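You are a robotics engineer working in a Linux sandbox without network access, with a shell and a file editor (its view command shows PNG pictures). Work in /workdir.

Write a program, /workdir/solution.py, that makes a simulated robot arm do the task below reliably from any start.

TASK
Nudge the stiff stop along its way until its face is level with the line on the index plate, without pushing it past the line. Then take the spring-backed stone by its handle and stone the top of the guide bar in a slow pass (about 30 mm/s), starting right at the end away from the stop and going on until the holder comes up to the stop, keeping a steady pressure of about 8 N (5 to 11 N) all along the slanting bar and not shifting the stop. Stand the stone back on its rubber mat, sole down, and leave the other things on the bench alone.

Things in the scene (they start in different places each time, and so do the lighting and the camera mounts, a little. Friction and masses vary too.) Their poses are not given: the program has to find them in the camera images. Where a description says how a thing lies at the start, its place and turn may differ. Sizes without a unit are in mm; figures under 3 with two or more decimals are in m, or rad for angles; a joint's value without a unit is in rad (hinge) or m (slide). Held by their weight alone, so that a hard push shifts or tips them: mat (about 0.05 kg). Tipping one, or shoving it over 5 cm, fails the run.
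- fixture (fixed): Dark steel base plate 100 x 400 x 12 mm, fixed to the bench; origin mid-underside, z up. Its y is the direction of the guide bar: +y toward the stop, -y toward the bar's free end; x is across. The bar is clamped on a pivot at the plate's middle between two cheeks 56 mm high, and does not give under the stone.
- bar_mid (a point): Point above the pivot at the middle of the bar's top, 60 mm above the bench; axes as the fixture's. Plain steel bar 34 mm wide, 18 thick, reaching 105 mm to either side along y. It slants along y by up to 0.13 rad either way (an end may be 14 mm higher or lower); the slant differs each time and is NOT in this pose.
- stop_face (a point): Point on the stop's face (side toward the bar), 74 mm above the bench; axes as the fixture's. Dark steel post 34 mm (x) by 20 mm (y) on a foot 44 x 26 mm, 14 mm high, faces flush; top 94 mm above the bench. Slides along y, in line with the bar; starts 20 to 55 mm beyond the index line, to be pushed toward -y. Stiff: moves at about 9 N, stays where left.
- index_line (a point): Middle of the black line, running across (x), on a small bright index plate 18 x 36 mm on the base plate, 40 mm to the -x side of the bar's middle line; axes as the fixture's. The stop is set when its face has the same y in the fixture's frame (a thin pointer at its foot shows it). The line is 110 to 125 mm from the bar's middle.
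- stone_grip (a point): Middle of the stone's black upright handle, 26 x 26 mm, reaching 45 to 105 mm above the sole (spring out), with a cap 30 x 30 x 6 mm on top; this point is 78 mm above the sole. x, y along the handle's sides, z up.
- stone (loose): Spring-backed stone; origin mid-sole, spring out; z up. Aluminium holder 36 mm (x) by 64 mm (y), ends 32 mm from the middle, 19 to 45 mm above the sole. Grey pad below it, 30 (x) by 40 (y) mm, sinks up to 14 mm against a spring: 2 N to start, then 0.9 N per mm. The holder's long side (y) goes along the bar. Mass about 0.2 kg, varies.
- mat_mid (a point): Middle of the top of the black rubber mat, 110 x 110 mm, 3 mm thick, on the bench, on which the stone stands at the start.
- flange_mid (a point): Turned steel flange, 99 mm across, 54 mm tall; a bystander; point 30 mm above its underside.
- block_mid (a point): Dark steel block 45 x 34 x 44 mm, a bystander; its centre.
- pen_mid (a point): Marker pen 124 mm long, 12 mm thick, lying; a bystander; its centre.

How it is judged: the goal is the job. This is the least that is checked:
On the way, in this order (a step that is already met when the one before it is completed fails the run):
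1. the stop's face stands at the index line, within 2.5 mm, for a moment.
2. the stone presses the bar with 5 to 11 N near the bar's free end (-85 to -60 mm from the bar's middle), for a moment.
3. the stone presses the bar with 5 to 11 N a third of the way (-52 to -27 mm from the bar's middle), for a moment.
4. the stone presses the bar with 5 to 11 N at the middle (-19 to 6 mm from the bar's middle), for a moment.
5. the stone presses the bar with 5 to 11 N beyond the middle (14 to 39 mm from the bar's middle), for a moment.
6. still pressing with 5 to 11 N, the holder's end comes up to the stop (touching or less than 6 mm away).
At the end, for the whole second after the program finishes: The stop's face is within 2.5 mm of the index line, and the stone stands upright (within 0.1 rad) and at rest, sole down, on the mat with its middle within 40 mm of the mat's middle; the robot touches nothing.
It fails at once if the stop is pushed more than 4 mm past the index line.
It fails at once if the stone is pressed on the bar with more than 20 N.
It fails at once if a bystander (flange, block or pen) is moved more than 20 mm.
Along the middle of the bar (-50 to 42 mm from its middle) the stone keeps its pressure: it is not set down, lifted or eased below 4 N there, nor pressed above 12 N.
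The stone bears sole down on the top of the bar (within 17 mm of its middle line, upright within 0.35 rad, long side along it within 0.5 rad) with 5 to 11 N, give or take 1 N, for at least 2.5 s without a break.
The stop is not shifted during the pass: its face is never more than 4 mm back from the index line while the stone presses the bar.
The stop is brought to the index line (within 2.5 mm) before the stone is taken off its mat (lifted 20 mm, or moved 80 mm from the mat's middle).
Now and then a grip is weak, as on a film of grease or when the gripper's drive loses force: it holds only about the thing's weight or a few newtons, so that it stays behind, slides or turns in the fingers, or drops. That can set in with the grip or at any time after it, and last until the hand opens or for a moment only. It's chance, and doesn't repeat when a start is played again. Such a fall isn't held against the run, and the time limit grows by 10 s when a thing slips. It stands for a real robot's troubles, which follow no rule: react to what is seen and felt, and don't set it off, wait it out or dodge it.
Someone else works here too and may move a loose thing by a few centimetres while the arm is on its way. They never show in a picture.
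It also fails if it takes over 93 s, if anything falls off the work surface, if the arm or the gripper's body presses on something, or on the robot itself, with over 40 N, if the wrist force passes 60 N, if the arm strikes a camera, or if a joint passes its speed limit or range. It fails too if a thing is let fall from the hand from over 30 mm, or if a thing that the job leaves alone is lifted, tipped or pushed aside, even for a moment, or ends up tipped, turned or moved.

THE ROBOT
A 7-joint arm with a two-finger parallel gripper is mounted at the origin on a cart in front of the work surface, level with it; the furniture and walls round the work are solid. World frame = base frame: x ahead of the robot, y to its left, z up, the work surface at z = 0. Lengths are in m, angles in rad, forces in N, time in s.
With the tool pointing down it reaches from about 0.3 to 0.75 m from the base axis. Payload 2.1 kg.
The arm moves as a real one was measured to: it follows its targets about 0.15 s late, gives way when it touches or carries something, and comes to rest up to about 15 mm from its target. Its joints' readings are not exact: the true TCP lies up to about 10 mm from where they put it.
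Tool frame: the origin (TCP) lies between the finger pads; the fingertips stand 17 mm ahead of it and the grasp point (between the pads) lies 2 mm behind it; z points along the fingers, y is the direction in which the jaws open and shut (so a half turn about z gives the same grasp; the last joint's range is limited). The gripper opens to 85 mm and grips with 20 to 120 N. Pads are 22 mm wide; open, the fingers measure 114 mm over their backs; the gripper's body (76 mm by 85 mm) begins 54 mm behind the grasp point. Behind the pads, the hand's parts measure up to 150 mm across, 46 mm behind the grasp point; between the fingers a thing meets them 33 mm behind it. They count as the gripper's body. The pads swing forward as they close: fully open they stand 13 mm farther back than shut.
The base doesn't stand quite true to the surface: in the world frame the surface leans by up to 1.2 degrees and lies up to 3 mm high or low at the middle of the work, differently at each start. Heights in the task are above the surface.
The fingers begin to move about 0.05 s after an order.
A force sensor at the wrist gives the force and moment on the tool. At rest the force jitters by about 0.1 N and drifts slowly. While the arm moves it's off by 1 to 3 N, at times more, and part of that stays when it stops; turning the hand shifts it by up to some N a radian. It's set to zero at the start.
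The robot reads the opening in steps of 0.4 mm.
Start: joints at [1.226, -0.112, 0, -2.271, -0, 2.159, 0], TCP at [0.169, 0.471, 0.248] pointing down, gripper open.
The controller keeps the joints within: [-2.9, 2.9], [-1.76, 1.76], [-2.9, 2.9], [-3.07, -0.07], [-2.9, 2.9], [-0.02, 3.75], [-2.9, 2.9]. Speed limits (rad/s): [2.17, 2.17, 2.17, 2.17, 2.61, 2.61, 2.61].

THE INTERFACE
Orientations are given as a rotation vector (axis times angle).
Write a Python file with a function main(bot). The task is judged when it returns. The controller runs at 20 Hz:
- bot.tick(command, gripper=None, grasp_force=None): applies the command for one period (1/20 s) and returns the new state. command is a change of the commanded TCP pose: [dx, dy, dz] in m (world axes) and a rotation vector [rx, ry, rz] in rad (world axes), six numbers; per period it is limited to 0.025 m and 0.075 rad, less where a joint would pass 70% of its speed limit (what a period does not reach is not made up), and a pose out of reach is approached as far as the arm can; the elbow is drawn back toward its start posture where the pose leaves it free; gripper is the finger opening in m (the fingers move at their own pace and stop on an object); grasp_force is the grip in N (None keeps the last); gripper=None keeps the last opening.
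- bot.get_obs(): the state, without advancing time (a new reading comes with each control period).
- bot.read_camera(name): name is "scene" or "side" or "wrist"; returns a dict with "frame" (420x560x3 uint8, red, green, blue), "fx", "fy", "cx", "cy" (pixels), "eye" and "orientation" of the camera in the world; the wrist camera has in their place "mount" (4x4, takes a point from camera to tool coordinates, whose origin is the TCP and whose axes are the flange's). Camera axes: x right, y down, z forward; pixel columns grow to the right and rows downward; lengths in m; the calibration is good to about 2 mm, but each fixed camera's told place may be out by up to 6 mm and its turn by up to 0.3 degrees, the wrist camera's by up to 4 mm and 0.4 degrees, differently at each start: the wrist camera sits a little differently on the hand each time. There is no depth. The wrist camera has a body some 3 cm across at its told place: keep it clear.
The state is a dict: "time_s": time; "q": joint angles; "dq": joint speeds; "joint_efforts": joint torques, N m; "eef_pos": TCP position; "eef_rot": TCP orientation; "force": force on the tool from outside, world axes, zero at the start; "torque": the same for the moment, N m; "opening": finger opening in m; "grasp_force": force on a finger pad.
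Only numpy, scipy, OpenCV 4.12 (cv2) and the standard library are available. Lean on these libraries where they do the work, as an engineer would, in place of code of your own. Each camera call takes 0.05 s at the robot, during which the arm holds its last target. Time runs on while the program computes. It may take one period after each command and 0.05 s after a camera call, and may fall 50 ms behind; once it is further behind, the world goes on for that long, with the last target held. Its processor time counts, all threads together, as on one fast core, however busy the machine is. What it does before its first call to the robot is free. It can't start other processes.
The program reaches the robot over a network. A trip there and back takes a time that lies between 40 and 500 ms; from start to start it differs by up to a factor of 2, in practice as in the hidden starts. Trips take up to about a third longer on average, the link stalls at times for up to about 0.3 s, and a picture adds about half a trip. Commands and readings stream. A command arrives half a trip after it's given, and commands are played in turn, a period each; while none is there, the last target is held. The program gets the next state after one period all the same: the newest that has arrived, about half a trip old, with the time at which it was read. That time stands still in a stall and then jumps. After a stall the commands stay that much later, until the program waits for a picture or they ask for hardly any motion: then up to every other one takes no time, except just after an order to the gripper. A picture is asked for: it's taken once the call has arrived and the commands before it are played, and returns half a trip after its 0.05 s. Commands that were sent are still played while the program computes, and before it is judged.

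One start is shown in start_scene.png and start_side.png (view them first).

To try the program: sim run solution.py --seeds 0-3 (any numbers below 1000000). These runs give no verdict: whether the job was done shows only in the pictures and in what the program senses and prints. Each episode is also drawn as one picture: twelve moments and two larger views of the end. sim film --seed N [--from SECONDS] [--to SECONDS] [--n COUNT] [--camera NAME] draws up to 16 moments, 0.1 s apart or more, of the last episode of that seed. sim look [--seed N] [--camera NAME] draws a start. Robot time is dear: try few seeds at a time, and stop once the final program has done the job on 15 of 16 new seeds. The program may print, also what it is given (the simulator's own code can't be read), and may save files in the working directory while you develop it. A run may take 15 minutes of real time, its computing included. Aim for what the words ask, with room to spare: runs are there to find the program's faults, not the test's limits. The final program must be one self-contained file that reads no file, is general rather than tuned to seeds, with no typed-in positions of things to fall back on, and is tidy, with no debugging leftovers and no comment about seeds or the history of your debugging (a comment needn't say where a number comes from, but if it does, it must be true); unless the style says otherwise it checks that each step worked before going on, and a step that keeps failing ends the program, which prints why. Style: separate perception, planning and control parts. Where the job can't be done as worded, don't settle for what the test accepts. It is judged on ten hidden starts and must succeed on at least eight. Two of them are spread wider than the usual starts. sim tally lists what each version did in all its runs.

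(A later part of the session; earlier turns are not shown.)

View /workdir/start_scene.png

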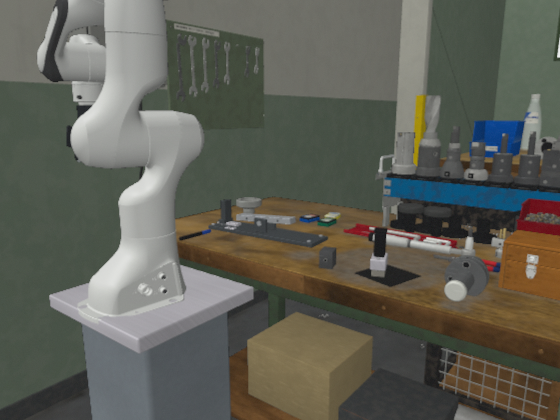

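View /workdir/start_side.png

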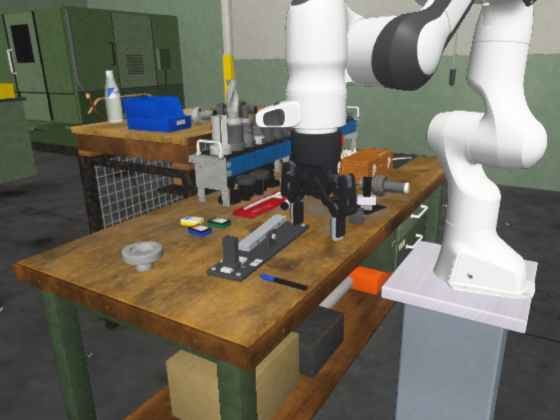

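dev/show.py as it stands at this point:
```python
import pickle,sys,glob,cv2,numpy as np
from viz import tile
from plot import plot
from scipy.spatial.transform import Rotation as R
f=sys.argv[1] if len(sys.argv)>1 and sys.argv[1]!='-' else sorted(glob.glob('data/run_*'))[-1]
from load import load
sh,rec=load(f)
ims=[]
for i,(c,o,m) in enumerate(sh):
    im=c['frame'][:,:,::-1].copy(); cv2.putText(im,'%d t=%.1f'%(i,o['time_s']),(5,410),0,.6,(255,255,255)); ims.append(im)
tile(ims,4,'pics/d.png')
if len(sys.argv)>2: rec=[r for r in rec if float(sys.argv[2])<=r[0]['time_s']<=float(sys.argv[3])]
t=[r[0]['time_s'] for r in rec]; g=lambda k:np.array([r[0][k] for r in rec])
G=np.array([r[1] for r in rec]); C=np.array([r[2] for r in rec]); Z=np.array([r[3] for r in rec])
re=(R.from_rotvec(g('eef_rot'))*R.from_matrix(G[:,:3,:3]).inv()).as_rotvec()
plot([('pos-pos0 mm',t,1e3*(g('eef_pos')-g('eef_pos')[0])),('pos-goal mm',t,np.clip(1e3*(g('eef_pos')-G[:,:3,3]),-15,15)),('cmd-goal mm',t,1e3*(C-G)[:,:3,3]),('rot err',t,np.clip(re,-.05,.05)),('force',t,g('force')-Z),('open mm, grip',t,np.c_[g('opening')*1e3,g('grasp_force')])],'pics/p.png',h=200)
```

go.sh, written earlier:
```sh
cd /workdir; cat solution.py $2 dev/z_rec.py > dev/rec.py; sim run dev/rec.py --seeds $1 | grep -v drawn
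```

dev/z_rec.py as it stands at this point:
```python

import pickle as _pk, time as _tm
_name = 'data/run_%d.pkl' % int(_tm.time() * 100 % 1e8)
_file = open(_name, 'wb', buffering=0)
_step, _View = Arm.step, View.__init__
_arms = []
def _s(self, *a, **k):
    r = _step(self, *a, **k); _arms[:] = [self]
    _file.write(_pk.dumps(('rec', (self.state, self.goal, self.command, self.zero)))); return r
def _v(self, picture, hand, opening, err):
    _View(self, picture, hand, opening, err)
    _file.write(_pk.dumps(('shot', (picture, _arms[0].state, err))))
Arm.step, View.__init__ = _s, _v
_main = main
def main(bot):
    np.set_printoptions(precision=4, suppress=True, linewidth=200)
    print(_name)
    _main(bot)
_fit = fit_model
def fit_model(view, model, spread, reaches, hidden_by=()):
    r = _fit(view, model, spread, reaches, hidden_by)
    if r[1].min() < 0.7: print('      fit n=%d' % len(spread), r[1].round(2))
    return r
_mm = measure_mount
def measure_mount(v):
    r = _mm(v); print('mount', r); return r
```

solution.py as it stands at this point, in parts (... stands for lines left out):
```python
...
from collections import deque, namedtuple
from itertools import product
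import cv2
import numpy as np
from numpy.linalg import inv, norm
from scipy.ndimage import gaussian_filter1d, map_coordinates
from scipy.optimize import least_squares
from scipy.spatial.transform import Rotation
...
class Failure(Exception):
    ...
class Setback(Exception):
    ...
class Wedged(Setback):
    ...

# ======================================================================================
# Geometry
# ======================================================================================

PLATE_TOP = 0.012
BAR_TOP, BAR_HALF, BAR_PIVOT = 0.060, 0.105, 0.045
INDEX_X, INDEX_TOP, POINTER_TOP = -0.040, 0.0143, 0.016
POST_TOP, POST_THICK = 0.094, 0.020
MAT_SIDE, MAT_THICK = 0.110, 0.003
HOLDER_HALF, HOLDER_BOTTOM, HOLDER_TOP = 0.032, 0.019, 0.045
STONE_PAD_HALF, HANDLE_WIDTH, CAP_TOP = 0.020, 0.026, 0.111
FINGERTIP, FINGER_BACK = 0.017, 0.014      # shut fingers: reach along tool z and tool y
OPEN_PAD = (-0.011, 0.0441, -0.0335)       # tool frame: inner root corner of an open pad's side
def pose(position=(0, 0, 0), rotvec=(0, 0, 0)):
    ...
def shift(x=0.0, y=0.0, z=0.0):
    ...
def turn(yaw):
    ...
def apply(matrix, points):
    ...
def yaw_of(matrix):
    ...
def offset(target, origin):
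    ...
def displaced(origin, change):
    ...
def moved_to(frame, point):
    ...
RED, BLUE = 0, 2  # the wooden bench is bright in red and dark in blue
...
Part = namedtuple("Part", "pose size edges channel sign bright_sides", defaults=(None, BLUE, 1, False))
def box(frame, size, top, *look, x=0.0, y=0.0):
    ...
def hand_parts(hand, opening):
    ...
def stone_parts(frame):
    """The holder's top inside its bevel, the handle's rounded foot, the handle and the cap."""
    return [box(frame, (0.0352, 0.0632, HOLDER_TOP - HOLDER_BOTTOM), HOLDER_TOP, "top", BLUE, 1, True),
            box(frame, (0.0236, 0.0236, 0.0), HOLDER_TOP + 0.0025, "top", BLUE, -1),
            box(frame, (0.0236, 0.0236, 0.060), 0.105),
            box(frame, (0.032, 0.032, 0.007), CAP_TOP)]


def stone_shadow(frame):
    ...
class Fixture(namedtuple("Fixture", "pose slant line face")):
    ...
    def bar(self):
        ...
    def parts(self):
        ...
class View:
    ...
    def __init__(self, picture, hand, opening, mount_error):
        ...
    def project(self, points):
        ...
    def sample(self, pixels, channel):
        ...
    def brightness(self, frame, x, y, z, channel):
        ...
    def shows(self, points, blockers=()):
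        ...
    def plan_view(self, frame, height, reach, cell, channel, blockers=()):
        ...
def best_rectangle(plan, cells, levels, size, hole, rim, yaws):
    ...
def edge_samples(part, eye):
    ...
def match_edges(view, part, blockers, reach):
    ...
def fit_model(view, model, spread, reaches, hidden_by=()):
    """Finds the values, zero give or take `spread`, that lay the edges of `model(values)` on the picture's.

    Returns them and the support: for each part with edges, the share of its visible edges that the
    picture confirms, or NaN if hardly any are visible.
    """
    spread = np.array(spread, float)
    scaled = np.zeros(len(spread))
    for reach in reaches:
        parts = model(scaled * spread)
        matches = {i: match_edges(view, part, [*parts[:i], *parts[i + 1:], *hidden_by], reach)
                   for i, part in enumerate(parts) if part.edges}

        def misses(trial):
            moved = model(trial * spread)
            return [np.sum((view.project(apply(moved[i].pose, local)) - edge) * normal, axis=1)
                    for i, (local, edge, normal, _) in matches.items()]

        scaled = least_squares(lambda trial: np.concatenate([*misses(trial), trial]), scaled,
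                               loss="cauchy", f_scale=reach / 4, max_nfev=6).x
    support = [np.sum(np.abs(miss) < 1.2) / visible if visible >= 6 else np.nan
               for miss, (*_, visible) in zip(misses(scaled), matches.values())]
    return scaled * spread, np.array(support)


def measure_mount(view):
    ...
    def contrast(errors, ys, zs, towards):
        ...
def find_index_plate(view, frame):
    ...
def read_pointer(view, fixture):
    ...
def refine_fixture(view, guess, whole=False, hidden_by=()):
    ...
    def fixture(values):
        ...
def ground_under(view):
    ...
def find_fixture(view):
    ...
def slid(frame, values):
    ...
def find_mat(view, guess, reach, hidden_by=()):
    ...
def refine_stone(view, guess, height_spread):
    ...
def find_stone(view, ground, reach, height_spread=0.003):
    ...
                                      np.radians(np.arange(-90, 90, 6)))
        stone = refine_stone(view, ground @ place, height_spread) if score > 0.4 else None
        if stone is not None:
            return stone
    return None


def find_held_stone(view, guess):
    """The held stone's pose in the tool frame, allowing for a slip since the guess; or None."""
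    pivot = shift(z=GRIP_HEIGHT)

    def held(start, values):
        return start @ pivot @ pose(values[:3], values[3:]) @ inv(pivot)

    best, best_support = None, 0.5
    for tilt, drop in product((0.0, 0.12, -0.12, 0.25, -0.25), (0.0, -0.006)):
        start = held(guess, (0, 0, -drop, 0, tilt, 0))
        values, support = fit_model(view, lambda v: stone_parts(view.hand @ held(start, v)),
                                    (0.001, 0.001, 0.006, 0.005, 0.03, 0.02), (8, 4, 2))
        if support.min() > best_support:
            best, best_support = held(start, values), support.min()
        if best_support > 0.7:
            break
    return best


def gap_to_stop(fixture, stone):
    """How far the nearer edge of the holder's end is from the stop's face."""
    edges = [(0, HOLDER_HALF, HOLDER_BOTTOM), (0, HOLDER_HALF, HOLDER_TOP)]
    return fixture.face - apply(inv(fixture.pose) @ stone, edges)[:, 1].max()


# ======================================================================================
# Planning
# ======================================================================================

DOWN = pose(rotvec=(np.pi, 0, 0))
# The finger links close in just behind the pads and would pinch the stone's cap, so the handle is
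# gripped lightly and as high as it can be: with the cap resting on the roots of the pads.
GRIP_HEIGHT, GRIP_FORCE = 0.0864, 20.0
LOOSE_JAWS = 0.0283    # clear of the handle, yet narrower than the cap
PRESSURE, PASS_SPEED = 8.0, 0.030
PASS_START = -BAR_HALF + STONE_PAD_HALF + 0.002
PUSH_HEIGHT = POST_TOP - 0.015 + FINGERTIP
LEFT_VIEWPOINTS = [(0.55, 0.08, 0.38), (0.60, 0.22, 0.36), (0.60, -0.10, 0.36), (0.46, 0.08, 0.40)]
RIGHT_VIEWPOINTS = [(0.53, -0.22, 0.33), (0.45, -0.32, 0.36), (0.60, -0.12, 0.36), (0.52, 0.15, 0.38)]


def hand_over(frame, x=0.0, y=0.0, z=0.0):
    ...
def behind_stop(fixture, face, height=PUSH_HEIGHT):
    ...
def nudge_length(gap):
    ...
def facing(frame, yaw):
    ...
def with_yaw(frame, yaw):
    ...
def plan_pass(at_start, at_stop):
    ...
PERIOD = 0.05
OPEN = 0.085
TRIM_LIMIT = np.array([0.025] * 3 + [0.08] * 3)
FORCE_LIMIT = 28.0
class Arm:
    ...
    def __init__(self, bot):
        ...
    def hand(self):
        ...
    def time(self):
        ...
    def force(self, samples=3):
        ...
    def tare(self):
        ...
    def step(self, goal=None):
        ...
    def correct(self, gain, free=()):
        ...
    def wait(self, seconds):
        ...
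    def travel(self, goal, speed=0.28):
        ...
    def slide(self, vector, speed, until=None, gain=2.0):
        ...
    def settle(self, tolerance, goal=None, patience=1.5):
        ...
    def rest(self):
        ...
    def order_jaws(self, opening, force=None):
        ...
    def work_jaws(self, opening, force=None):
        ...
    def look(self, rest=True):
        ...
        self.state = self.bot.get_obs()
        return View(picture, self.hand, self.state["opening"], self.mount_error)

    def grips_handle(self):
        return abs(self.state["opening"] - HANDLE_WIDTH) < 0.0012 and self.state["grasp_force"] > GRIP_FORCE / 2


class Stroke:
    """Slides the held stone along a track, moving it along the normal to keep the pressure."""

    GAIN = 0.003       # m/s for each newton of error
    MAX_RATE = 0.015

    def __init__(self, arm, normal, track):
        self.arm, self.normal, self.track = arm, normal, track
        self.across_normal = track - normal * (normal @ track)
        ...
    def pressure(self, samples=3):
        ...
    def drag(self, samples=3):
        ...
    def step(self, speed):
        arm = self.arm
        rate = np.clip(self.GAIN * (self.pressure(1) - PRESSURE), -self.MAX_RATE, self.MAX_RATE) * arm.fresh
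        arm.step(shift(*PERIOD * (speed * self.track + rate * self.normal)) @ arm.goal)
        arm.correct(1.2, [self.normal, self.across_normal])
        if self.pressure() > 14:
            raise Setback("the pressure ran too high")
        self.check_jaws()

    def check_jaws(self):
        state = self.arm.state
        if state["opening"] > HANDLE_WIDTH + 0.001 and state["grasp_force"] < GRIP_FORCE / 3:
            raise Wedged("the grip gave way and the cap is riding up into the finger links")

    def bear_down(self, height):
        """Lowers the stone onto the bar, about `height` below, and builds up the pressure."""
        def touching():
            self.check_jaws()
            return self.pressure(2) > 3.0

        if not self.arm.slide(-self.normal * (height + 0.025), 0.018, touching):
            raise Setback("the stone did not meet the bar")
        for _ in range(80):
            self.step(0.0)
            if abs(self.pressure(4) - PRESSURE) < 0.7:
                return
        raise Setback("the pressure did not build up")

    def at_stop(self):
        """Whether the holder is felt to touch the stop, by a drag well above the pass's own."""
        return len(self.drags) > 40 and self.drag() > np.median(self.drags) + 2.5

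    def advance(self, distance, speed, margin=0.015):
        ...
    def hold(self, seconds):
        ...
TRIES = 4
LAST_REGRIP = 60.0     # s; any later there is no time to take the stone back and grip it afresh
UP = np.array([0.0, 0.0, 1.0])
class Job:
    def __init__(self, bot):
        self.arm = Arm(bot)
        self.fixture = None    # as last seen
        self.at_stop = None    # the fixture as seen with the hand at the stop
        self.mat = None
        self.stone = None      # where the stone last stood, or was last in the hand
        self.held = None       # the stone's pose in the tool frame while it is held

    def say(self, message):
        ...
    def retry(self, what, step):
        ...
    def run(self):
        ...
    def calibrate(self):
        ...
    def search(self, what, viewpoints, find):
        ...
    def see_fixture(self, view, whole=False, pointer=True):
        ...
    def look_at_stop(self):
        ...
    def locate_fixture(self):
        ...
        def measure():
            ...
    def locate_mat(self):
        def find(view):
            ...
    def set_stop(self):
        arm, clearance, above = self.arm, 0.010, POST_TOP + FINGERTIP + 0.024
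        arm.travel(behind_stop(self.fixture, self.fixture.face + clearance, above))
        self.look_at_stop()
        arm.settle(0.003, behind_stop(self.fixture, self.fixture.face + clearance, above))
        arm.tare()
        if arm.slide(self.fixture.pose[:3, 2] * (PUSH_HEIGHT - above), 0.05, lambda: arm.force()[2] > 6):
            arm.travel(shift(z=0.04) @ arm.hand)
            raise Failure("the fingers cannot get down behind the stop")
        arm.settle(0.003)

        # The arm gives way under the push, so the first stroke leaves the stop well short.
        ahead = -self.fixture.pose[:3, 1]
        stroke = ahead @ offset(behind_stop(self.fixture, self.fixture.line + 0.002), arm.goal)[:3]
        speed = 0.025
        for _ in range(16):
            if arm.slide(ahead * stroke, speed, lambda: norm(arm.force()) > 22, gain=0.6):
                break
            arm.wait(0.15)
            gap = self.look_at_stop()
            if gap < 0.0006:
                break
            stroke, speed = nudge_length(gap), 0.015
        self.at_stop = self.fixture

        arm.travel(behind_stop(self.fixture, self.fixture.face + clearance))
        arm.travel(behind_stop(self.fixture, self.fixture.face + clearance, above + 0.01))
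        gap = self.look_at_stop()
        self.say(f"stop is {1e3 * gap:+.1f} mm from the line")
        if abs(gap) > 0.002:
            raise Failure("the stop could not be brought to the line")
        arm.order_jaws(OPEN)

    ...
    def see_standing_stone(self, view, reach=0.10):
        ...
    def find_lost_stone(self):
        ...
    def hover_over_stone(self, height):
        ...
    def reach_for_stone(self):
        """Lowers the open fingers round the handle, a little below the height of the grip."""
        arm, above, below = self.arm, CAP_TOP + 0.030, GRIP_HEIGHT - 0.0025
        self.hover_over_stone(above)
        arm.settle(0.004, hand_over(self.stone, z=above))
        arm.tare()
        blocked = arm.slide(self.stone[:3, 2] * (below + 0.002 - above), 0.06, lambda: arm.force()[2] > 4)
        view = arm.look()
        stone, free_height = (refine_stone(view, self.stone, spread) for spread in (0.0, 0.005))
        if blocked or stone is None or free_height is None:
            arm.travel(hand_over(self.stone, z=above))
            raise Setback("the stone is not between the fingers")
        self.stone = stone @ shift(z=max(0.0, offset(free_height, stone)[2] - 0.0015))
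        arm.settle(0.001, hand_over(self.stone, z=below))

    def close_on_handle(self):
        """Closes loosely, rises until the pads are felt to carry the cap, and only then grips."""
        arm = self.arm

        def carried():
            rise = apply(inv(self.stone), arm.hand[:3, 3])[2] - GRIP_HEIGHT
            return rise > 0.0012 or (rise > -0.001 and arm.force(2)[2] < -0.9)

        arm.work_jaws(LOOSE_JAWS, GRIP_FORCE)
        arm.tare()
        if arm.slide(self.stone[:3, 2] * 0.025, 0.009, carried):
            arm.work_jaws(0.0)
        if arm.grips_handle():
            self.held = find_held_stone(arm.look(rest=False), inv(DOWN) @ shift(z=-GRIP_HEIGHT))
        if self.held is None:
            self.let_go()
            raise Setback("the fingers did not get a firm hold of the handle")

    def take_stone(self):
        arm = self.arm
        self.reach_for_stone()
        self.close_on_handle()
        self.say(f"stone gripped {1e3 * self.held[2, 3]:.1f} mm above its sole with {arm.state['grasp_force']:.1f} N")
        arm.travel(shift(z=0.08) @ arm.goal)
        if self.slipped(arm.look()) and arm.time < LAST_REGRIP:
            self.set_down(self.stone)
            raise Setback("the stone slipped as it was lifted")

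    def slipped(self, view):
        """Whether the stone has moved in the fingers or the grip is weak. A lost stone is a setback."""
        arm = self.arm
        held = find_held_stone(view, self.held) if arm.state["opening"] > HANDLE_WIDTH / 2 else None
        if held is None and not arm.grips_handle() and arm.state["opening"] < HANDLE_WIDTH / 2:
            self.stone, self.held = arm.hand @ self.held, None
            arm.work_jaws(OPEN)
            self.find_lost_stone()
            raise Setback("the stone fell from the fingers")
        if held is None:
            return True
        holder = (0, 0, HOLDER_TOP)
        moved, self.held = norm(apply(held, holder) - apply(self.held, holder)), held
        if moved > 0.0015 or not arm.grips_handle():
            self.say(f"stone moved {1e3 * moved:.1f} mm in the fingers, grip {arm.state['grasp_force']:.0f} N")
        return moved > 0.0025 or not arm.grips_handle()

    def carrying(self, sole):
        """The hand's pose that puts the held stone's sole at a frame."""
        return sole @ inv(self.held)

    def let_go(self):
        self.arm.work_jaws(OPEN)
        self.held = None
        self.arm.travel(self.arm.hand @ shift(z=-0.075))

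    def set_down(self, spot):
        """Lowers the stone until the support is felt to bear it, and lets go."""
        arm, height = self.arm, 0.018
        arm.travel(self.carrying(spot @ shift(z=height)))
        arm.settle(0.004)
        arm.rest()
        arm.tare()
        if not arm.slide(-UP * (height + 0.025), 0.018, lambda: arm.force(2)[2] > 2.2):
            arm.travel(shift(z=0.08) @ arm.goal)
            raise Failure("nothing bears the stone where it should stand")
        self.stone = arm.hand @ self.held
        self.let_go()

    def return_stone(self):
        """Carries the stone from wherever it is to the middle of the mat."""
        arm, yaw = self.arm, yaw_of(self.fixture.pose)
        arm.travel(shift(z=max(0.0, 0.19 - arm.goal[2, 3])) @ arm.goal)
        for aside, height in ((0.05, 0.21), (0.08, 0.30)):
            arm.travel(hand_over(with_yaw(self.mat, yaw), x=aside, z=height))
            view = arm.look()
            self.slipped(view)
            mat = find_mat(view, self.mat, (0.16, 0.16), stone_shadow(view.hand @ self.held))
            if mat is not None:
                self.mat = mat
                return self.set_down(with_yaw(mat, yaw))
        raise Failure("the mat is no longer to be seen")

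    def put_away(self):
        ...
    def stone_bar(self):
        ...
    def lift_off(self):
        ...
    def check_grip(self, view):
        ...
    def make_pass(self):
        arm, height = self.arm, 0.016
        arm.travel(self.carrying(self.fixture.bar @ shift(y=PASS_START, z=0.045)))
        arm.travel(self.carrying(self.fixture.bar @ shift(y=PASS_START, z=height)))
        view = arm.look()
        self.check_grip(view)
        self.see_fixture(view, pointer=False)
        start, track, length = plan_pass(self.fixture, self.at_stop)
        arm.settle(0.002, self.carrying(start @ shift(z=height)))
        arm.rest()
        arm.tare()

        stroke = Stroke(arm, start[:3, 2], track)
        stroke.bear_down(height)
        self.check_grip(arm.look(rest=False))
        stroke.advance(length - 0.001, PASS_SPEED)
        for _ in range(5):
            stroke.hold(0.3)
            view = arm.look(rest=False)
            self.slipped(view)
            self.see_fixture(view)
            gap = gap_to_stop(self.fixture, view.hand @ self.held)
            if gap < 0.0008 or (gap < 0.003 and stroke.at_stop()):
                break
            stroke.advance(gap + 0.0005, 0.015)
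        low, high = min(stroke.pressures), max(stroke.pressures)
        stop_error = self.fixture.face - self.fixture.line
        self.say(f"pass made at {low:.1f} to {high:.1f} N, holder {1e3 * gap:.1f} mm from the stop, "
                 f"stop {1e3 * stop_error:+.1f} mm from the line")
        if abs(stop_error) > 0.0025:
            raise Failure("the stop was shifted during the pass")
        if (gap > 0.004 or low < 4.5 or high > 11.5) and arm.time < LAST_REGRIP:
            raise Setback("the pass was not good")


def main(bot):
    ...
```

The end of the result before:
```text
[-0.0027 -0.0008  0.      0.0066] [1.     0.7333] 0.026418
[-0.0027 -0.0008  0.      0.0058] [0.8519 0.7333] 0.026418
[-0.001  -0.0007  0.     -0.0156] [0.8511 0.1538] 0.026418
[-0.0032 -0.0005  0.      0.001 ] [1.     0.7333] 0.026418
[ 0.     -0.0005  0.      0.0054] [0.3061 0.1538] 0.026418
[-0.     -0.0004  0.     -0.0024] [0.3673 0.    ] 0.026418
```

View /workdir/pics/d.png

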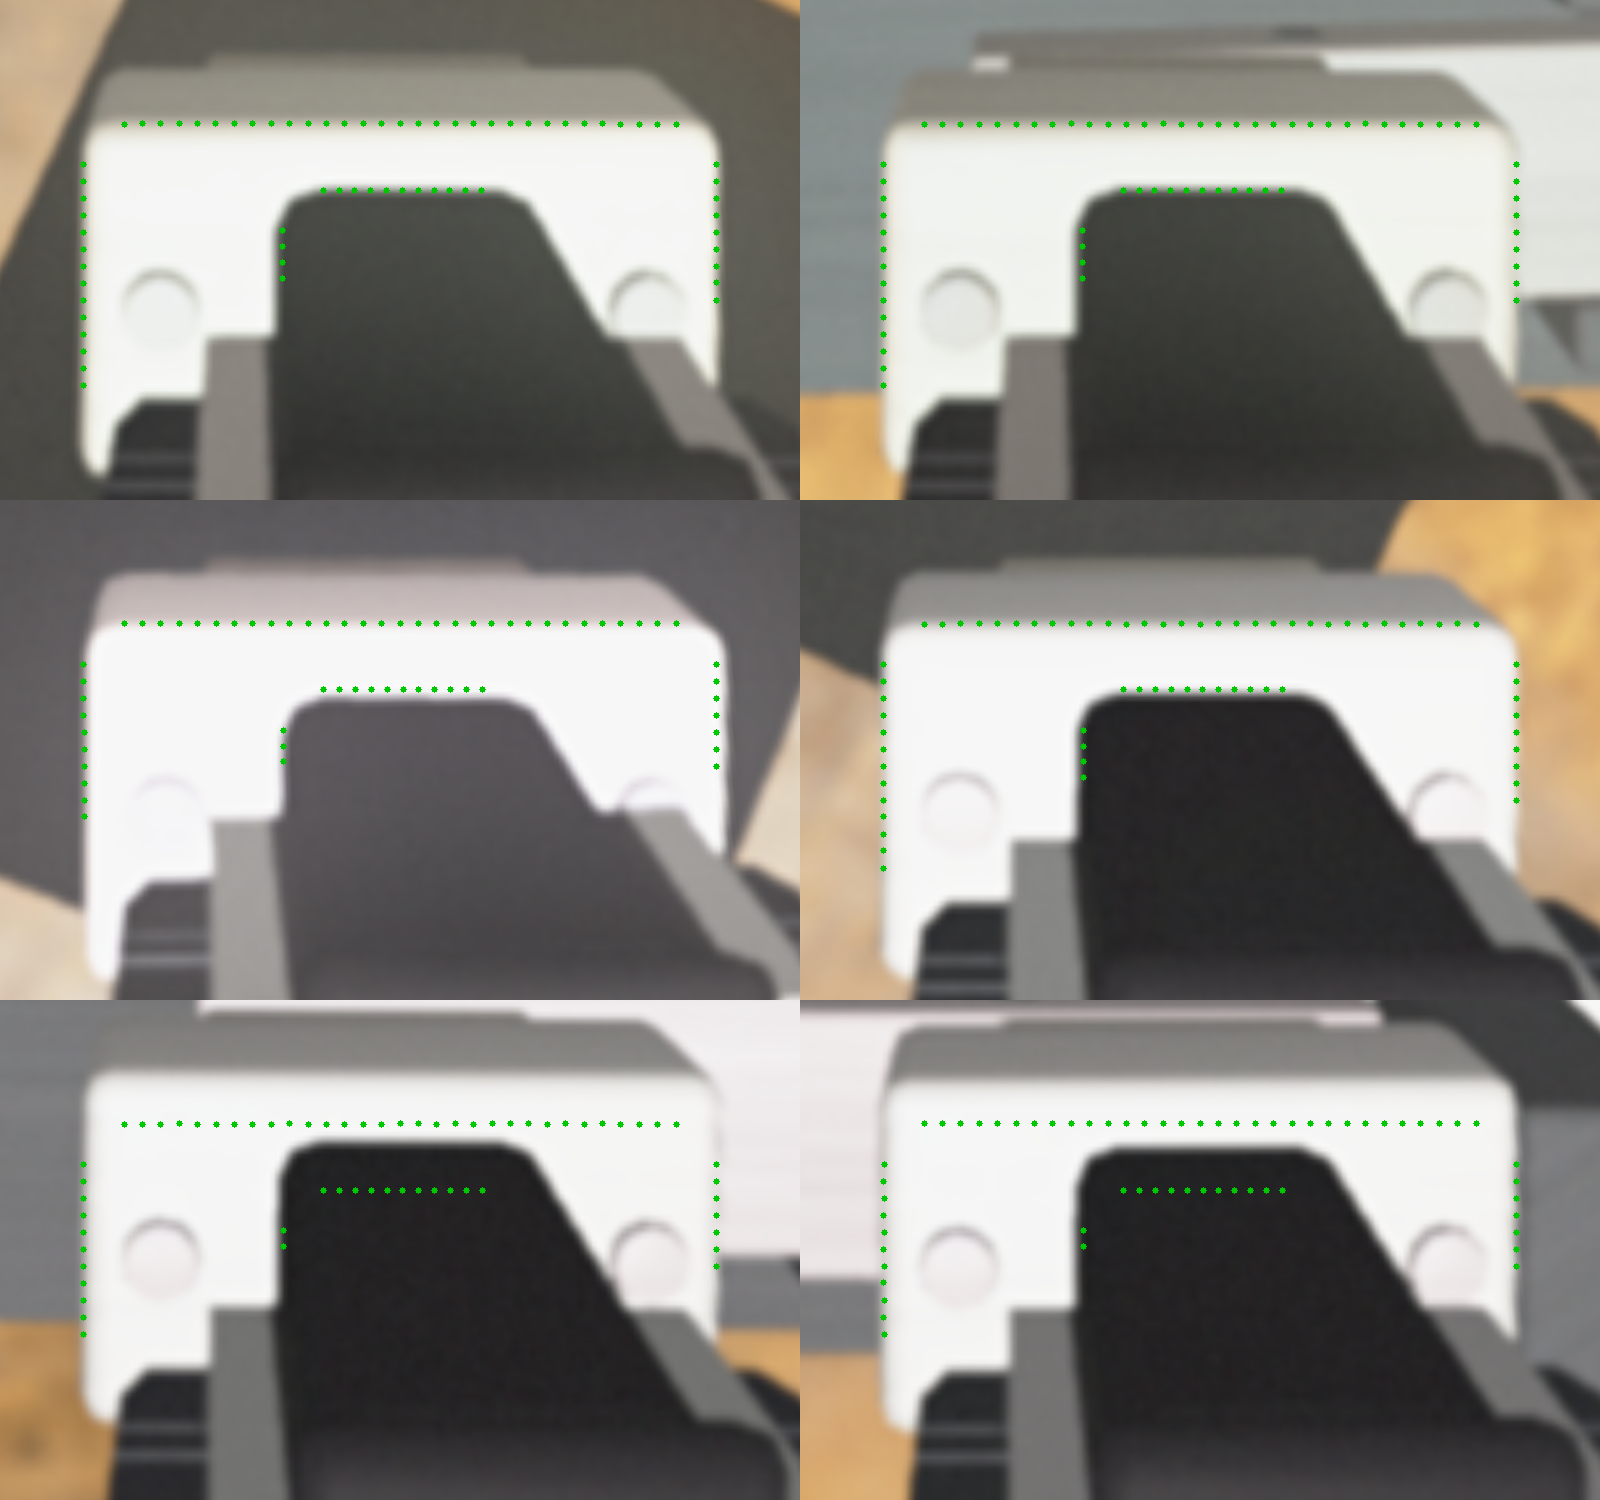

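```bash
cd /workdir; python3 dev/show.py data/run_21796721.pkl 24 52
```

View /workdir/pics/p.png

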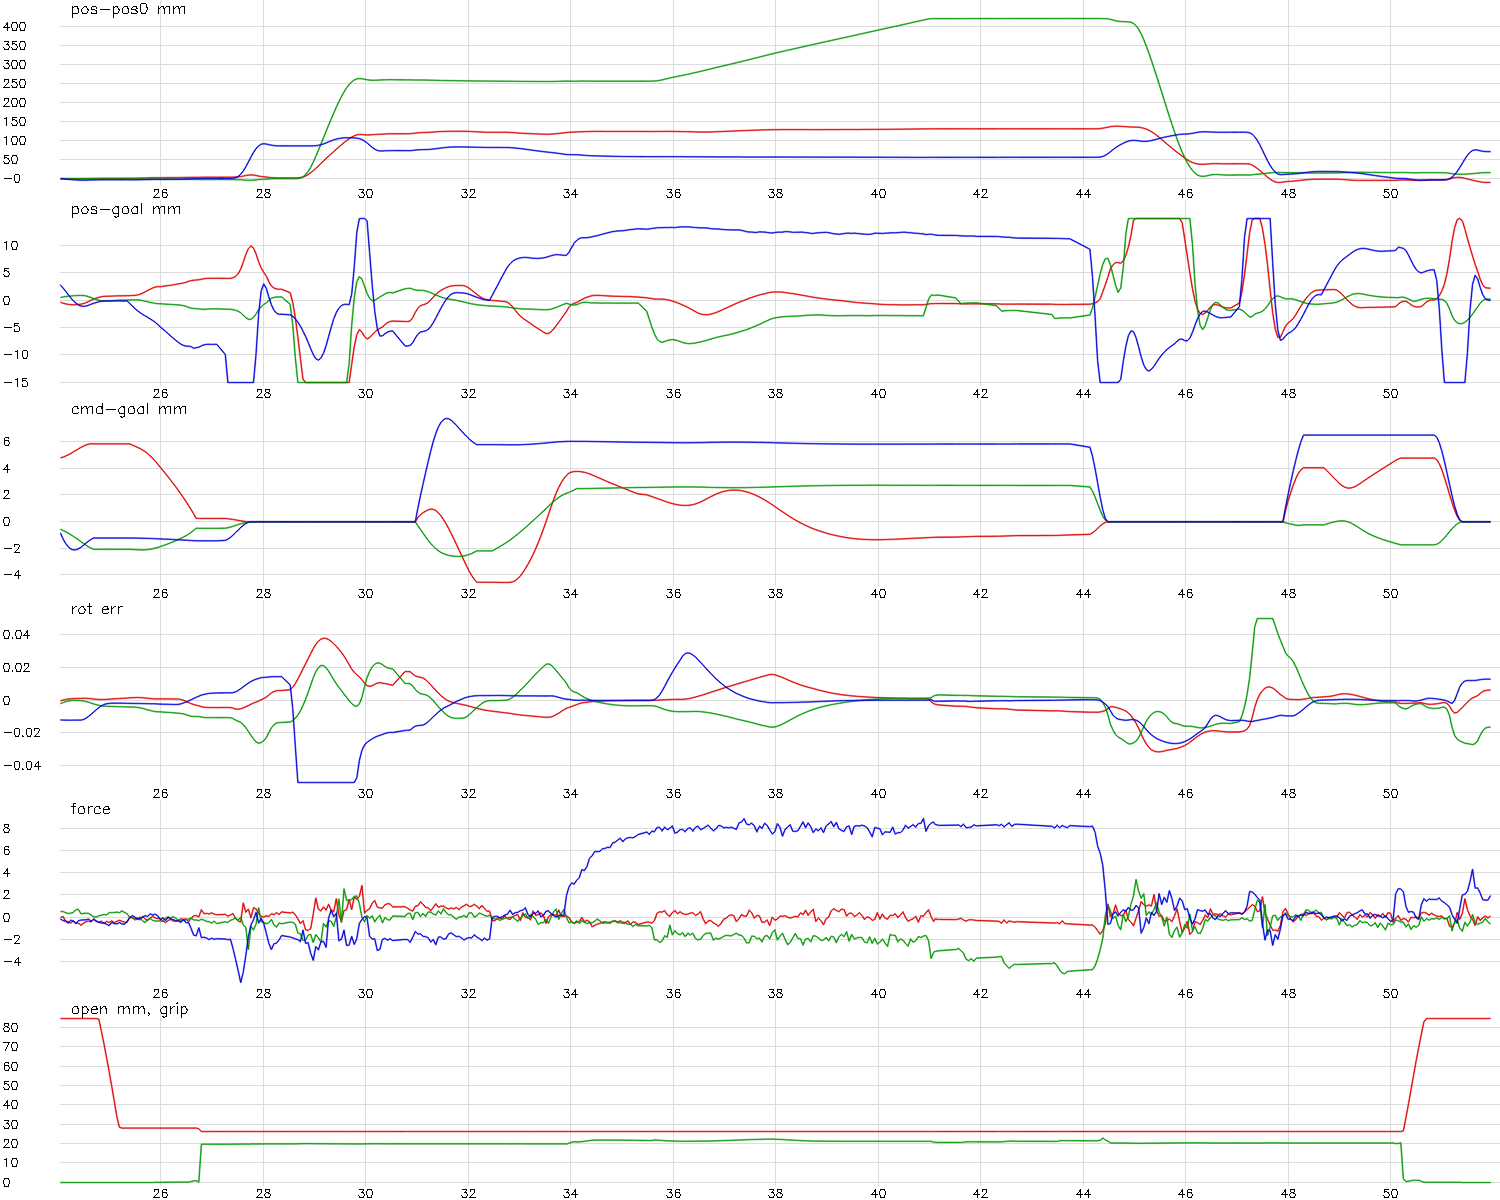

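```bash
cd /workdir; python3 - <<'E'
s=open('solution.py').read()
def rep(a,b):
    global s
    assert s.count(a)==1,(s.count(a),a); s=s.replace(a,b)
def between(a,b,new):
    global s
    i=s.index(a); j=s.index(b,i); s=s[:i]+new+s[j:]
rep("-0.040, 0.0143, 0.016","-0.040, 0.0143, 0.019")
rep("box(frame, (0.0236, 0.0236, 0.0),","box(frame, (0.0230, 0.0240, 0.0),")
rep("box(frame, (0.0236, 0.0236, 0.060),","box(frame, (0.0230, 0.0240, 0.060),")
rep("np.abs(miss) < 1.2) / visible","np.abs(miss) < 1.6) / visible")
between("def find_held_stone","def gap_to_stop",'''def find_held_stone(view, guess):
    """The held stone's pose in the tool frame, allowing for a slip since the guess; or None."""
    pivot = shift(z=GRIP_HEIGHT)

    def held(start, values):
        return start @ pivot @ pose(values[:3], values[3:]) @ inv(pivot)

    best, best_support = None, 0.6
    for aside, tilt in ((0, 0), (-0.004, 0), (0.004, 0), (0, 0.2), (0, -0.2), (0, 0.3), (0, -0.3)):
        start = held(guess, (aside, 0, 0, 0, tilt, 0))
        values, (holder, foot) = fit_model(view, lambda v: stone_parts(view.hand @ held(start, v)),
                                           (0.003, 0.001, 0.0001, 0.002, 0.01, 0.01), (8, 4, 2))
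        if holder > best_support and foot > 0.3:
            best, best_support = held(start, values), holder
        if best_support > 0.75:
            break
    return best


''')
rep("GRIP_HEIGHT, GRIP_FORCE = 0.0864, 20.0","GRIP_HEIGHT, GRIP_FORCE = 0.0864, 24.0")
rep("LOOSE_JAWS = 0.0283    # clear of the handle, yet narrower than the cap\n","LOOSE_JAWS = 0.0283    # clear of the handle, yet narrower than the cap\nCLEAR_JAWS = 0.037     # clear of the cap, before the pads begin to swing up\n")
rep("        arm.correct(1.2, [self.normal, self.across_normal])\n","        if speed:\n            arm.correct(1.2, [self.normal, self.across_normal])\n")
rep("self.drag() > np.median(self.drags) + 2.5","self.drag() > np.median(self.drags) + 2.0")
rep("gap < 0.0008 or","gap < 0.0015 or")
rep("stroke.advance(gap + 0.0005, 0.015)","stroke.advance(gap, 0.015)")
rep('''        arm.settle(0.003, behind_stop(self.fixture, self.fixture.face + clearance, above))
        arm.tare()
''','''        arm.tare()
        arm.step(behind_stop(self.fixture, self.fixture.face + clearance, above))
''')
rep('''        arm.settle(0.004, hand_over(self.stone, z=above))
        arm.tare()
        blocked = arm.slide(self.stone[:3, 2] * (below + 0.002 - above), 0.06,''','''        arm.tare()
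        arm.step(hand_over(self.stone, z=above))
        blocked = arm.slide(self.stone[:3, 2] * (below + 0.005 - above), 0.06,''')
between("        if arm.slide(self.stone[:3, 2] * 0.025","    def take_stone",'''        if arm.slide(self.stone[:3, 2] * 0.025, 0.010, carried, gain=3.0):
            arm.work_jaws(0.0)
        if arm.grips_handle():
            self.held = self.as_gripped = find_held_stone(arm.look(rest=False), inv(DOWN) @ shift(z=-GRIP_HEIGHT))
        if self.held is None:
            arm.work_jaws(arm.state["opening"] + 0.003)
            arm.settle(0.001, hand_over(self.stone, z=GRIP_HEIGHT - 0.003))
            self.let_go()
            raise Setback("the fingers did not get a firm hold of the handle")

''')
rep('''        self.say(f"stone gripped {1e3 * self.held[2, 3]:.1f} mm above its sole with {arm.state['grasp_force']:.1f} N")\n''','''        self.say(f"stone gripped with {arm.state['grasp_force']:.0f} N")\n''')
rep("self.held = None       # the stone's pose in the tool frame while it is held\n","self.held = None       # the stone's pose in the tool frame while it is held\n        self.as_gripped = None\n")
between("    def slipped(self","    def carrying",'''    def slipped(self, view):
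        """Whether the stone has moved in the fingers or the grip is weak. A lost stone is a setback."""
        arm = self.arm
        if arm.state["opening"] < HANDLE_WIDTH / 2:
            self.stone, self.held = arm.hand @ self.held, None
            arm.work_jaws(OPEN)
            self.find_lost_stone()
            raise Setback("the stone fell from the fingers")
        held = find_held_stone(view, self.held)
        if held is None:
            self.say("the stone does not show where it should be in the fingers")
            return True
        self.held = held
        moved = norm(apply(held - self.as_gripped, (0, 0, HOLDER_TOP)))
        if moved < 0.005 and arm.grips_handle():
            return False
        self.say(f"stone moved {1e3 * moved:.1f} mm in the fingers, grip is {arm.state['grasp_force']:.0f} N")
        return True

''')
between("    def let_go(self","    def return_stone",'''    def let_go(self):
        """Opens in two stages, so that the pads are clear of the cap before they swing up, and rises."""
        self.arm.work_jaws(CLEAR_JAWS)
        self.arm.work_jaws(OPEN)
        self.held = None
        self.arm.travel(self.arm.hand @ shift(z=-0.075))

    def set_down(self, spot):
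        """Presses the stone lightly onto its support, so that its spring lifts the cap off the pads."""
        arm, height = self.arm, 0.025
        arm.travel(self.carrying(spot @ shift(z=height)))
        arm.rest()
        arm.tare()
        if not arm.slide(-UP * (height + 0.025), 0.018, lambda: arm.force(2)[2] > 3.5 or arm.cap_wedged()):
            arm.travel(shift(z=0.08) @ arm.goal)
            raise Failure("nothing bears the stone where it should stand")
        self.stone = moved_to(spot, (arm.hand @ self.held)[:3, 3]) @ turn(yaw_of(arm.hand @ self.held) - yaw_of(spot))
        self.let_go()

''')
between("    def check_jaws","    def bear_down",'''    def check_jaws(self):
        if self.arm.cap_wedged():
            raise Wedged("the grip gave way and the cap is riding up into the finger links")

''')
rep('''

class Stroke:''','''
    def cap_wedged(self):
        """Whether the fingers are being prised open by something other than what is between the pads."""
        return self.state["opening"] > HANDLE_WIDTH + 0.001 and self.state["grasp_force"] < GRIP_FORCE / 3


class Stroke:''')
rep('''        arm, height = self.arm, 0.016
        arm.travel(self.carrying(self.fixture.bar @ shift(y=PASS_START, z=0.045)))
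''','''        arm, height = self.arm, 0.026
        arm.travel(self.carrying(self.fixture.bar @ shift(y=PASS_START, z=0.050)))
''')
rep('''        arm.settle(0.002, self.carrying(start @ shift(z=height)))
        arm.rest()
        arm.tare()
''','''        arm.wait(0.2)
        arm.tare()
        arm.step(self.carrying(start @ shift(z=height)))
''')
open('solution.py','w').write(s)
E
cat > dev/z_rec.py <<'E'

import pickle as _pk, time as _tm
_name = 'data/run_%d.pkl' % int(_tm.time() * 1000 % 1e9)
_file = open(_name, 'wb', buffering=0)
_step, _View = Arm.step, View.__init__
_arms = []
def _s(self, *a, **k):
    r = _step(self, *a, **k); _arms[:] = [self]
    _file.write(_pk.dumps(('rec', (self.state, self.goal, self.command, self.zero)))); return r
def _v(self, picture, hand, opening, err):
    _View(self, picture, hand, opening, err)
    _file.write(_pk.dumps(('shot', (picture, _arms[0].state, err))))
Arm.step, View.__init__ = _s, _v
_main = main
def main(bot):
    np.set_printoptions(precision=2, suppress=True, linewidth=200)
    print(_name)
    _main(bot)
_fit = fit_model
_weak = []
def fit_model(view, model, spread, reaches, hidden_by=()):
    r = _fit(view, model, spread, reaches, hidden_by)
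    if np.nanmin(np.r_[r[1], 1]) < 0.7: _weak.append('n%d%s' % (len(spread), r[1]))
    return r
_say = Job.say
def _sy(self, m):
    _say(self, m + ('   weak fits: ' + ' '.join(_weak[:5]) if _weak else '')); _weak.clear()
Job.say = _sy
_close = Job.close_on_handle
def _c(self):
    _close(self); print('        hand in stone', 1e3 * (inv(self.stone) @ self.arm.hand)[:3, 3], 'held', 1e3 * offset(self.held @ DOWN, np.eye(4)))
Job.close_on_handle = _c
_bd = Stroke.bear_down
_jobs = []
_sl = Job.slipped
def _l(self, view):
    r = _sl(self, view)
    s = inv(self.fixture.bar) @ view.hand @ self.held
    if abs(s[2, 3]) < 0.004 + 0.006 and abs(s[0, 3]) < 0.03: print('        stone on bar', 1e3 * offset(s, np.eye(4)), 'F', self.arm.force(), 'held', 1e3 * offset(self.held @ DOWN, np.eye(4))[[0, 4]], 'grip %.1f' % self.arm.state['grasp_force'])
    return r
Job.slipped = _l
E
bash dev/go.sh 1-4
```

```text
seed 1: ran (47.91 s, 0.86 s of it while the program computed)
  peaks (forces smoothed over 0.04 s; joint_speed as a share of its limit): {'wrist_N': 10.89, 'joint_speed': 0.43}
  printed:
    data/run_218446800.pkl
      4.7 s  bar slants -0.043 rad, stop is 39.6 mm beyond the line
     14.8 s  stop is +0.4 mm from the line
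            hand in stone [ 1.31  1.06 86.8 ] held [-1.72  0.54 86.39  0.09 -0.27  2.56]
     24.0 s  stone gripped with 24 N
            stone on bar [  1.94 -84.3   -6.31 -11.15 -10.71   1.73] F [-0.55  1.26  7.29] held [-2.37  2.56] grip 23.9
            stone on bar [-2.19 72.42 -4.68  1.09 -1.2  -4.5 ] F [-0.38 -1.3   8.17] held [-2.22  4.38] grip 24.0
            stone on bar [ -1.22  75.44  -6.93 -12.79  -3.07  -2.41] F [-0.4  -1.59  8.3 ] held [-2.08  6.16] grip 24.1
     38.1 s  pass made at 7.4 to 8.6 N, holder 0.8 mm from the stop, stop +0.5 mm from the line
     46.5 s  stone stands 2 mm from the mat's middle
     46.5 s  done
seed 2: ran (47.26 s, 0.49 s of it while the program computed)
  peaks (forces smoothed over 0.04 s; joint_speed as a share of its limit): {'wrist_N': 13.27, 'joint_speed': 0.41}
  printed:
    data/run_218447388.pkl
      5.0 s  bar slants -0.017 rad, stop is 32.5 mm beyond the line
     15.3 s  stop is +0.4 mm from the line
            hand in stone [ 1.6  -1.09 87.26] held [-1.13 -0.38 86.38  0.18 -1.66  3.8 ]
     24.3 s  stone gripped with 25 N
            stone on bar [  1.05 -83.08  -8.24  -0.96  -7.43  -1.81] F [-0.98  0.2   7.31] held [-2.29 -2.56] grip 24.1
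     37.5 s  pass made at 7.4 to 8.4 N, holder 0.9 mm from the stop, stop +0.5 mm from the line
     45.9 s  stone stands 1 mm from the mat's middle
     45.9 s  done
seed 3: ran (47.7 s, 0.97 s of it while the program computed)
  peaks (forces smoothed over 0.04 s; joint_speed as a share of its limit): {'wrist_N': 13.43, 'joint_speed': 0.41}
  printed:
    data/run_218446790.pkl
      4.6 s  bar slants -0.017 rad, stop is 42.3 mm beyond the line
     15.4 s  stop is +0.2 mm from the line
            hand in stone [ 2.83  1.83 87.48] held [-2.84  0.73 86.38  0.11 -2.05 -0.58]
     24.7 s  stone gripped with 24 N
            stone on bar [  1.82 -83.47  -6.13  -5.59  -3.74   2.67] F [-1.38  0.9   7.29] held [-3.79 -0.47] grip 24.0
            stone on bar [-2.73 79.07 -5.46  0.87 -0.05 -1.79] F [ 0.03 -0.92  8.08] held [-3.24  1.29] grip 24.1
            stone on bar [ -1.62  76.93  -6.92 -10.47  -1.86  -2.19] F [-0.27 -1.53  8.15] held [-3.14  2.95] grip 24.7
            stone on bar [ -1.37  78.11  -6.81 -11.41  -3.93  -1.31] F [-0.51 -2.53  8.32] held [-3.06  4.6 ] grip 24.4
     38.5 s  pass made at 6.6 to 8.5 N, holder 0.6 mm from the stop, stop +0.2 mm from the line
     46.3 s  stone stands 2 mm from the mat's middle
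     46.3 s  done
seed 4: ran (46.04 s, 0.82 s of it while the program computed)
  peaks (forces smoothed over 0.04 s; joint_speed as a share of its limit): {'wrist_N': 13.66, 'joint_speed': 0.38}
  printed:
    data/run_218446794.pkl
      4.8 s  bar slants -0.019 rad, stop is 31.9 mm beyond the line
     14.7 s  stop is +0.5 mm from the line
            hand in stone [ 1.81  0.04 86.66] held [-1.66  0.44 86.39  0.05 -1.78  7.53]
     23.6 s  stone gripped with 24 N
            stone on bar [  0.54 -82.94  -5.73   1.11  -5.04   9.7 ] F [-1.08  0.37  7.34] held [-2.58 -5.13] grip 24.9
            stone on bar [-3.08 88.6  -7.26  0.62  4.95  3.78] F [ 0.21 -1.44  8.16] held [-1.96 -5.21] grip 24.5
     36.3 s  pass made at 7.1 to 8.6 N, holder 1.4 mm from the stop, stop +0.7 mm from the line
     44.6 s  stone stands 2 mm from the mat's middle
     44.6 s  done
4 run
```

```bash
cd /workdir; bash dev/go.sh 5-12 | cut -c1-220
```

```text
seed 5: ran (46.71 s, 0.84 s of it while the program computed)
  peaks (forces smoothed over 0.04 s; joint_speed as a share of its limit): {'wrist_N': 11.75, 'joint_speed': 0.72}
  printed:
    data/run_218683393.pkl
      4.9 s  bar slants -0.019 rad, stop is 21.3 mm beyond the line
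     14.6 s  stop is +0.3 mm from the line
            hand in stone [-0.12 -1.59 86.17] held [ 0.47  0.09 86.38  0.18 -2.07  0.04]
     23.6 s  stone gripped with 25 N
            stone on bar [  0.57 -82.98  -5.74  -0.25  -4.94  -1.02] F [-1.94  0.09  7.4 ] held [-0.29 -5.76] grip 25.7
            stone on bar [-3.61 95.2  -7.07 -1.37  3.88 -0.7 ] F [-0.81 -2.13  8.15] held [ 0.72 -5.61] grip 24.3
     36.8 s  pass made at 7.1 to 8.6 N, holder 0.5 mm from the stop, stop +0.5 mm from the line
     45.3 s  stone stands 1 mm from the mat's middle
     45.3 s  done
seed 6: ran (50.1 s, 0.71 s of it while the program computed)
  peaks (forces smoothed over 0.04 s; joint_speed as a share of its limit): {'wrist_N': 12.91, 'joint_speed': 0.71}
  printed:
    data/run_218685219.pkl
      4.7 s  bar slants -0.125 rad, stop is 34.4 mm beyond the line
     15.0 s  stop is +0.7 mm from the line
            hand in stone [-0.66 -1.45 86.17] held [ 1.09 -0.06 86.39  0.09 -1.29 -0.88]
     24.5 s  stone gripped with 26 N
            stone on bar [  0.53 -83.03  -5.48  -1.34  -6.46   1.73] F [-1.75  1.32  7.44] held [ 0.12 -3.53] grip 26.8
            stone on bar [-1.88 75.73 -7.51 -1.32  0.79  5.4 ] F [ 0.08 -0.58  8.09] held [ 1.34 -2.86] grip 24.8
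            stone on bar [-0.15 73.84 -6.98 -0.38 -4.53  6.21] F [-0.1  -0.77  8.41] held [ 1.38 -2.08] grip 24.8
     38.7 s  pass made at 7.2 to 8.7 N, holder 0.9 mm from the stop, stop +0.5 mm from the line
     48.7 s  stone stands 1 mm from the mat's middle
     48.7 s  done
seed 7: ran (50.8 s, 0.76 s of it while the program computed)
  peaks (forces smoothed over 0.04 s; joint_speed as a share of its limit): {'wrist_N': 12.17, 'joint_speed': 0.34}
  printed:
    data/run_218684242.pkl
      5.1 s  bar slants -0.062 rad, stop is 39.9 mm beyond the line
     15.8 s  stop is +0.3 mm from the line
            hand in stone [ 2.44  0.08 87.89] held [-1.75  0.2  86.39  0.08 -1.77  2.74]
     25.7 s  stone gripped with 25 N
            stone on bar [  0.64 -82.87  -5.51  -3.18  -6.4    0.05] F [-0.78  0.98  7.37] held [-3.02 -6.11] grip 25.5
            stone on bar [-2.54 80.6  -7.28  0.11  5.39 -1.06] F [-0.12 -1.05  7.93] held [-2.49 -7.06] grip 24.6
            stone on bar [-1.45 81.98 -7.52 -1.57  4.    1.65] F [-0.29 -2.08  8.61] held [-2.54 -8.08] grip 24.7
     40.0 s  pass made at 7.3 to 8.6 N, holder 0.8 mm from the stop, stop +0.5 mm from the line
     49.4 s  stone stands 2 mm from the mat's middle
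     49.4 s  done
seed 8: ran (48.5 s, 1.16 s of it while the program computed)
  peaks (forces smoothed over 0.04 s; joint_speed as a share of its limit): {'wrist_N': 13.18, 'joint_speed': 0.7}
  printed:
    data/run_218683762.pkl
      5.0 s  bar slants -0.087 rad, stop is 44.7 mm beyond the line
     15.9 s  stop is +0.5 mm from the line
            hand in stone [ 1.41 -2.96 87.3 ] held [-0.63 -0.32 86.39  0.16 -1.58  4.34]
     24.8 s  stone gripped with 25 N
            stone on bar [  1.27 -83.12  -6.65  -6.59  -2.3   -3.13] F [-1.26  1.28  7.36] held [-1.65 -3.09] grip 26.5
            stone on bar [-2.4  79.89 -7.29  1.38  1.06 -3.26] F [ 0.05 -1.07  8.19] held [-0.23 -2.21] grip 23.8
            stone on bar [-0.67 81.08 -7.   -1.23 -1.47  0.47] F [ 0.44 -1.18  8.21] held [-0.22 -1.66] grip 23.8
     38.7 s  pass made at 7.2 to 8.5 N, holder 0.5 mm from the stop, stop +0.5 mm from the line
     47.1 s  stone stands 1 mm from the mat's middle
     47.1 s  done
seed 9: ran (46.33 s, 0.71 s of it while the program computed)
  peaks (forces smoothed over 0.04 s; joint_speed as a share of its limit): {'wrist_N': 11.15, 'joint_speed': 0.7}
  printed:
    data/run_218854416.pkl
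      4.9 s  bar slants -0.128 rad, stop is 32.6 mm beyond the line
     14.6 s  stop is +0.5 mm from the line
            hand in stone [-0.12 -1.6  86.41] held [ 0.7  -0.29 86.37  0.27 -1.75  2.75]
     23.0 s  stone gripped with 24 N
            stone on bar [  2.38 -83.26  -5.52  -6.18  -4.7   -0.51] F [-1.09  1.41  7.28] held [ 0.41 -2.66] grip 23.8
            stone on bar [-0.67 75.91 -6.36  1.85 -2.01 -1.15] F [-0.24 -0.58  8.25] held [ 0.97 -1.29] grip 23.7
            stone on bar [-0.08 78.7  -6.93 -0.67 -3.73  1.57] F [-0.16 -1.05  8.69] held [ 1.05 -0.5 ] grip 23.9
     36.6 s  pass made at 7.3 to 9.0 N, holder 0.9 mm from the stop, stop +0.7 mm from the line
     44.9 s  stone stands 1 mm from the mat's middle
     44.9 s  done
seed 10: ran (48.38 s, 0.78 s of it while the program computed)
  peaks (forces smoothed over 0.04 s; joint_speed as a share of its limit): {'wrist_N': 12.7, 'joint_speed': 0.35}
  printed:
    data/run_218865804.pkl
      4.7 s  bar slants +0.019 rad, stop is 26.4 mm beyond the line
     15.1 s  stop is +0.1 mm from the line
            hand in stone [ 1.68 -0.71 87.02] held [-1.37  0.2  86.38  0.12 -1.7   1.24]
     24.2 s  stone gripped with 24 N
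            stone on bar [  1.14 -83.91  -6.49  -6.05  -7.53   0.47] F [-0.92  0.14  7.32] held [-1.68 -1.26] grip 24.6
            stone on bar [-2.04 92.89 -4.37  2.82  1.59 -2.02] F [-0.32 -1.84  8.12] held [-1.11 -0.18] grip 23.8
            stone on bar [ -1.04  92.02  -6.38 -13.98  -0.21  -3.58] F [-0.35 -1.78  7.71] held [-1.02  0.95] grip 23.5
     37.8 s  pass made at 7.2 to 8.7 N, holder 1.0 mm from the stop, stop +0.2 mm from the line
     46.9 s  stone stands 1 mm from the mat's middle
     46.9 s  done
seed 11: ran (48.05 s, 0.8 s of it while the program computed)
  peaks (forces smoothed over 0.04 s; joint_speed as a share of its limit): {'wrist_N': 12.88, 'joint_speed': 0.45}
  printed:
    data/run_218875659.pkl
      4.7 s  bar slants +0.041 rad, stop is 40.9 mm beyond the line
     15.4 s  stop is +0.5 mm from the line
            hand in stone [-0.14  2.13 86.51] held [-0.75 -0.15 86.38  0.15 -2.16 -0.64]
     25.1 s  stone gripped with 24 N
            stone on bar [  1.61 -82.61  -7.39  -0.9   -5.12  -0.27] F [-1.03 -0.5   7.36] held [-1.28 -2.14] grip 23.7
            stone on bar [-3.3  90.53 -8.25 -1.42  0.35 -0.66] F [-0.77 -1.45  8.06] held [-0.75 -0.56] grip 23.8
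     38.5 s  pass made at 7.3 to 8.8 N, holder -0.1 mm from the stop, stop +0.6 mm from the line
     46.7 s  stone stands 1 mm from the mat's middle
     46.7 s  done
seed 12: ran (46.96 s, 0.64 s of it while the program computed)
  peaks (forces smoothed over 0.04 s; joint_speed as a share of its limit): {'wrist_N': 13.57, 'joint_speed': 0.72}
  printed:
    data/run_218880548.pkl
      4.7 s  bar slants -0.105 rad, stop is 37.8 mm beyond the line
     15.5 s  stop is -0.0 mm from the line
            hand in stone [ 0.41 -1.95 86.87] held [ 0.41  0.39 86.39  0.01 -1.29  0.68]
     24.0 s  stone gripped with 25 N
            stone on bar [ -14.68 -332.46   -6.01  106.12  -52.69  771.21] F [ 0.27 -0.31 -2.27] held [ 0.35 -3.05] grip 24.7
            stone on bar [  1.96 -83.26  -8.11  -2.43  -5.11  -3.3 ] F [-1.55  0.5   7.32] held [-1.04 -5.26] grip 23.9
            stone on bar [-3.32 87.65 -7.82 -0.58  4.3  -0.96] F [-0.16 -1.49  8.3 ] held [-0.4  -6.54] grip 24.0
            stone on bar [-1.63 85.23 -8.02 -4.18  2.35  0.08] F [-0.72 -1.8   8.38] held [-0.49 -8.27] grip 24.0
     37.6 s  pass made at 7.5 to 8.5 N, holder 1.0 mm from the stop, stop +0.2 mm from the line
     45.6 s  stone stands 1 mm from the mat's middle
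     45.6 s  done
8 run
```

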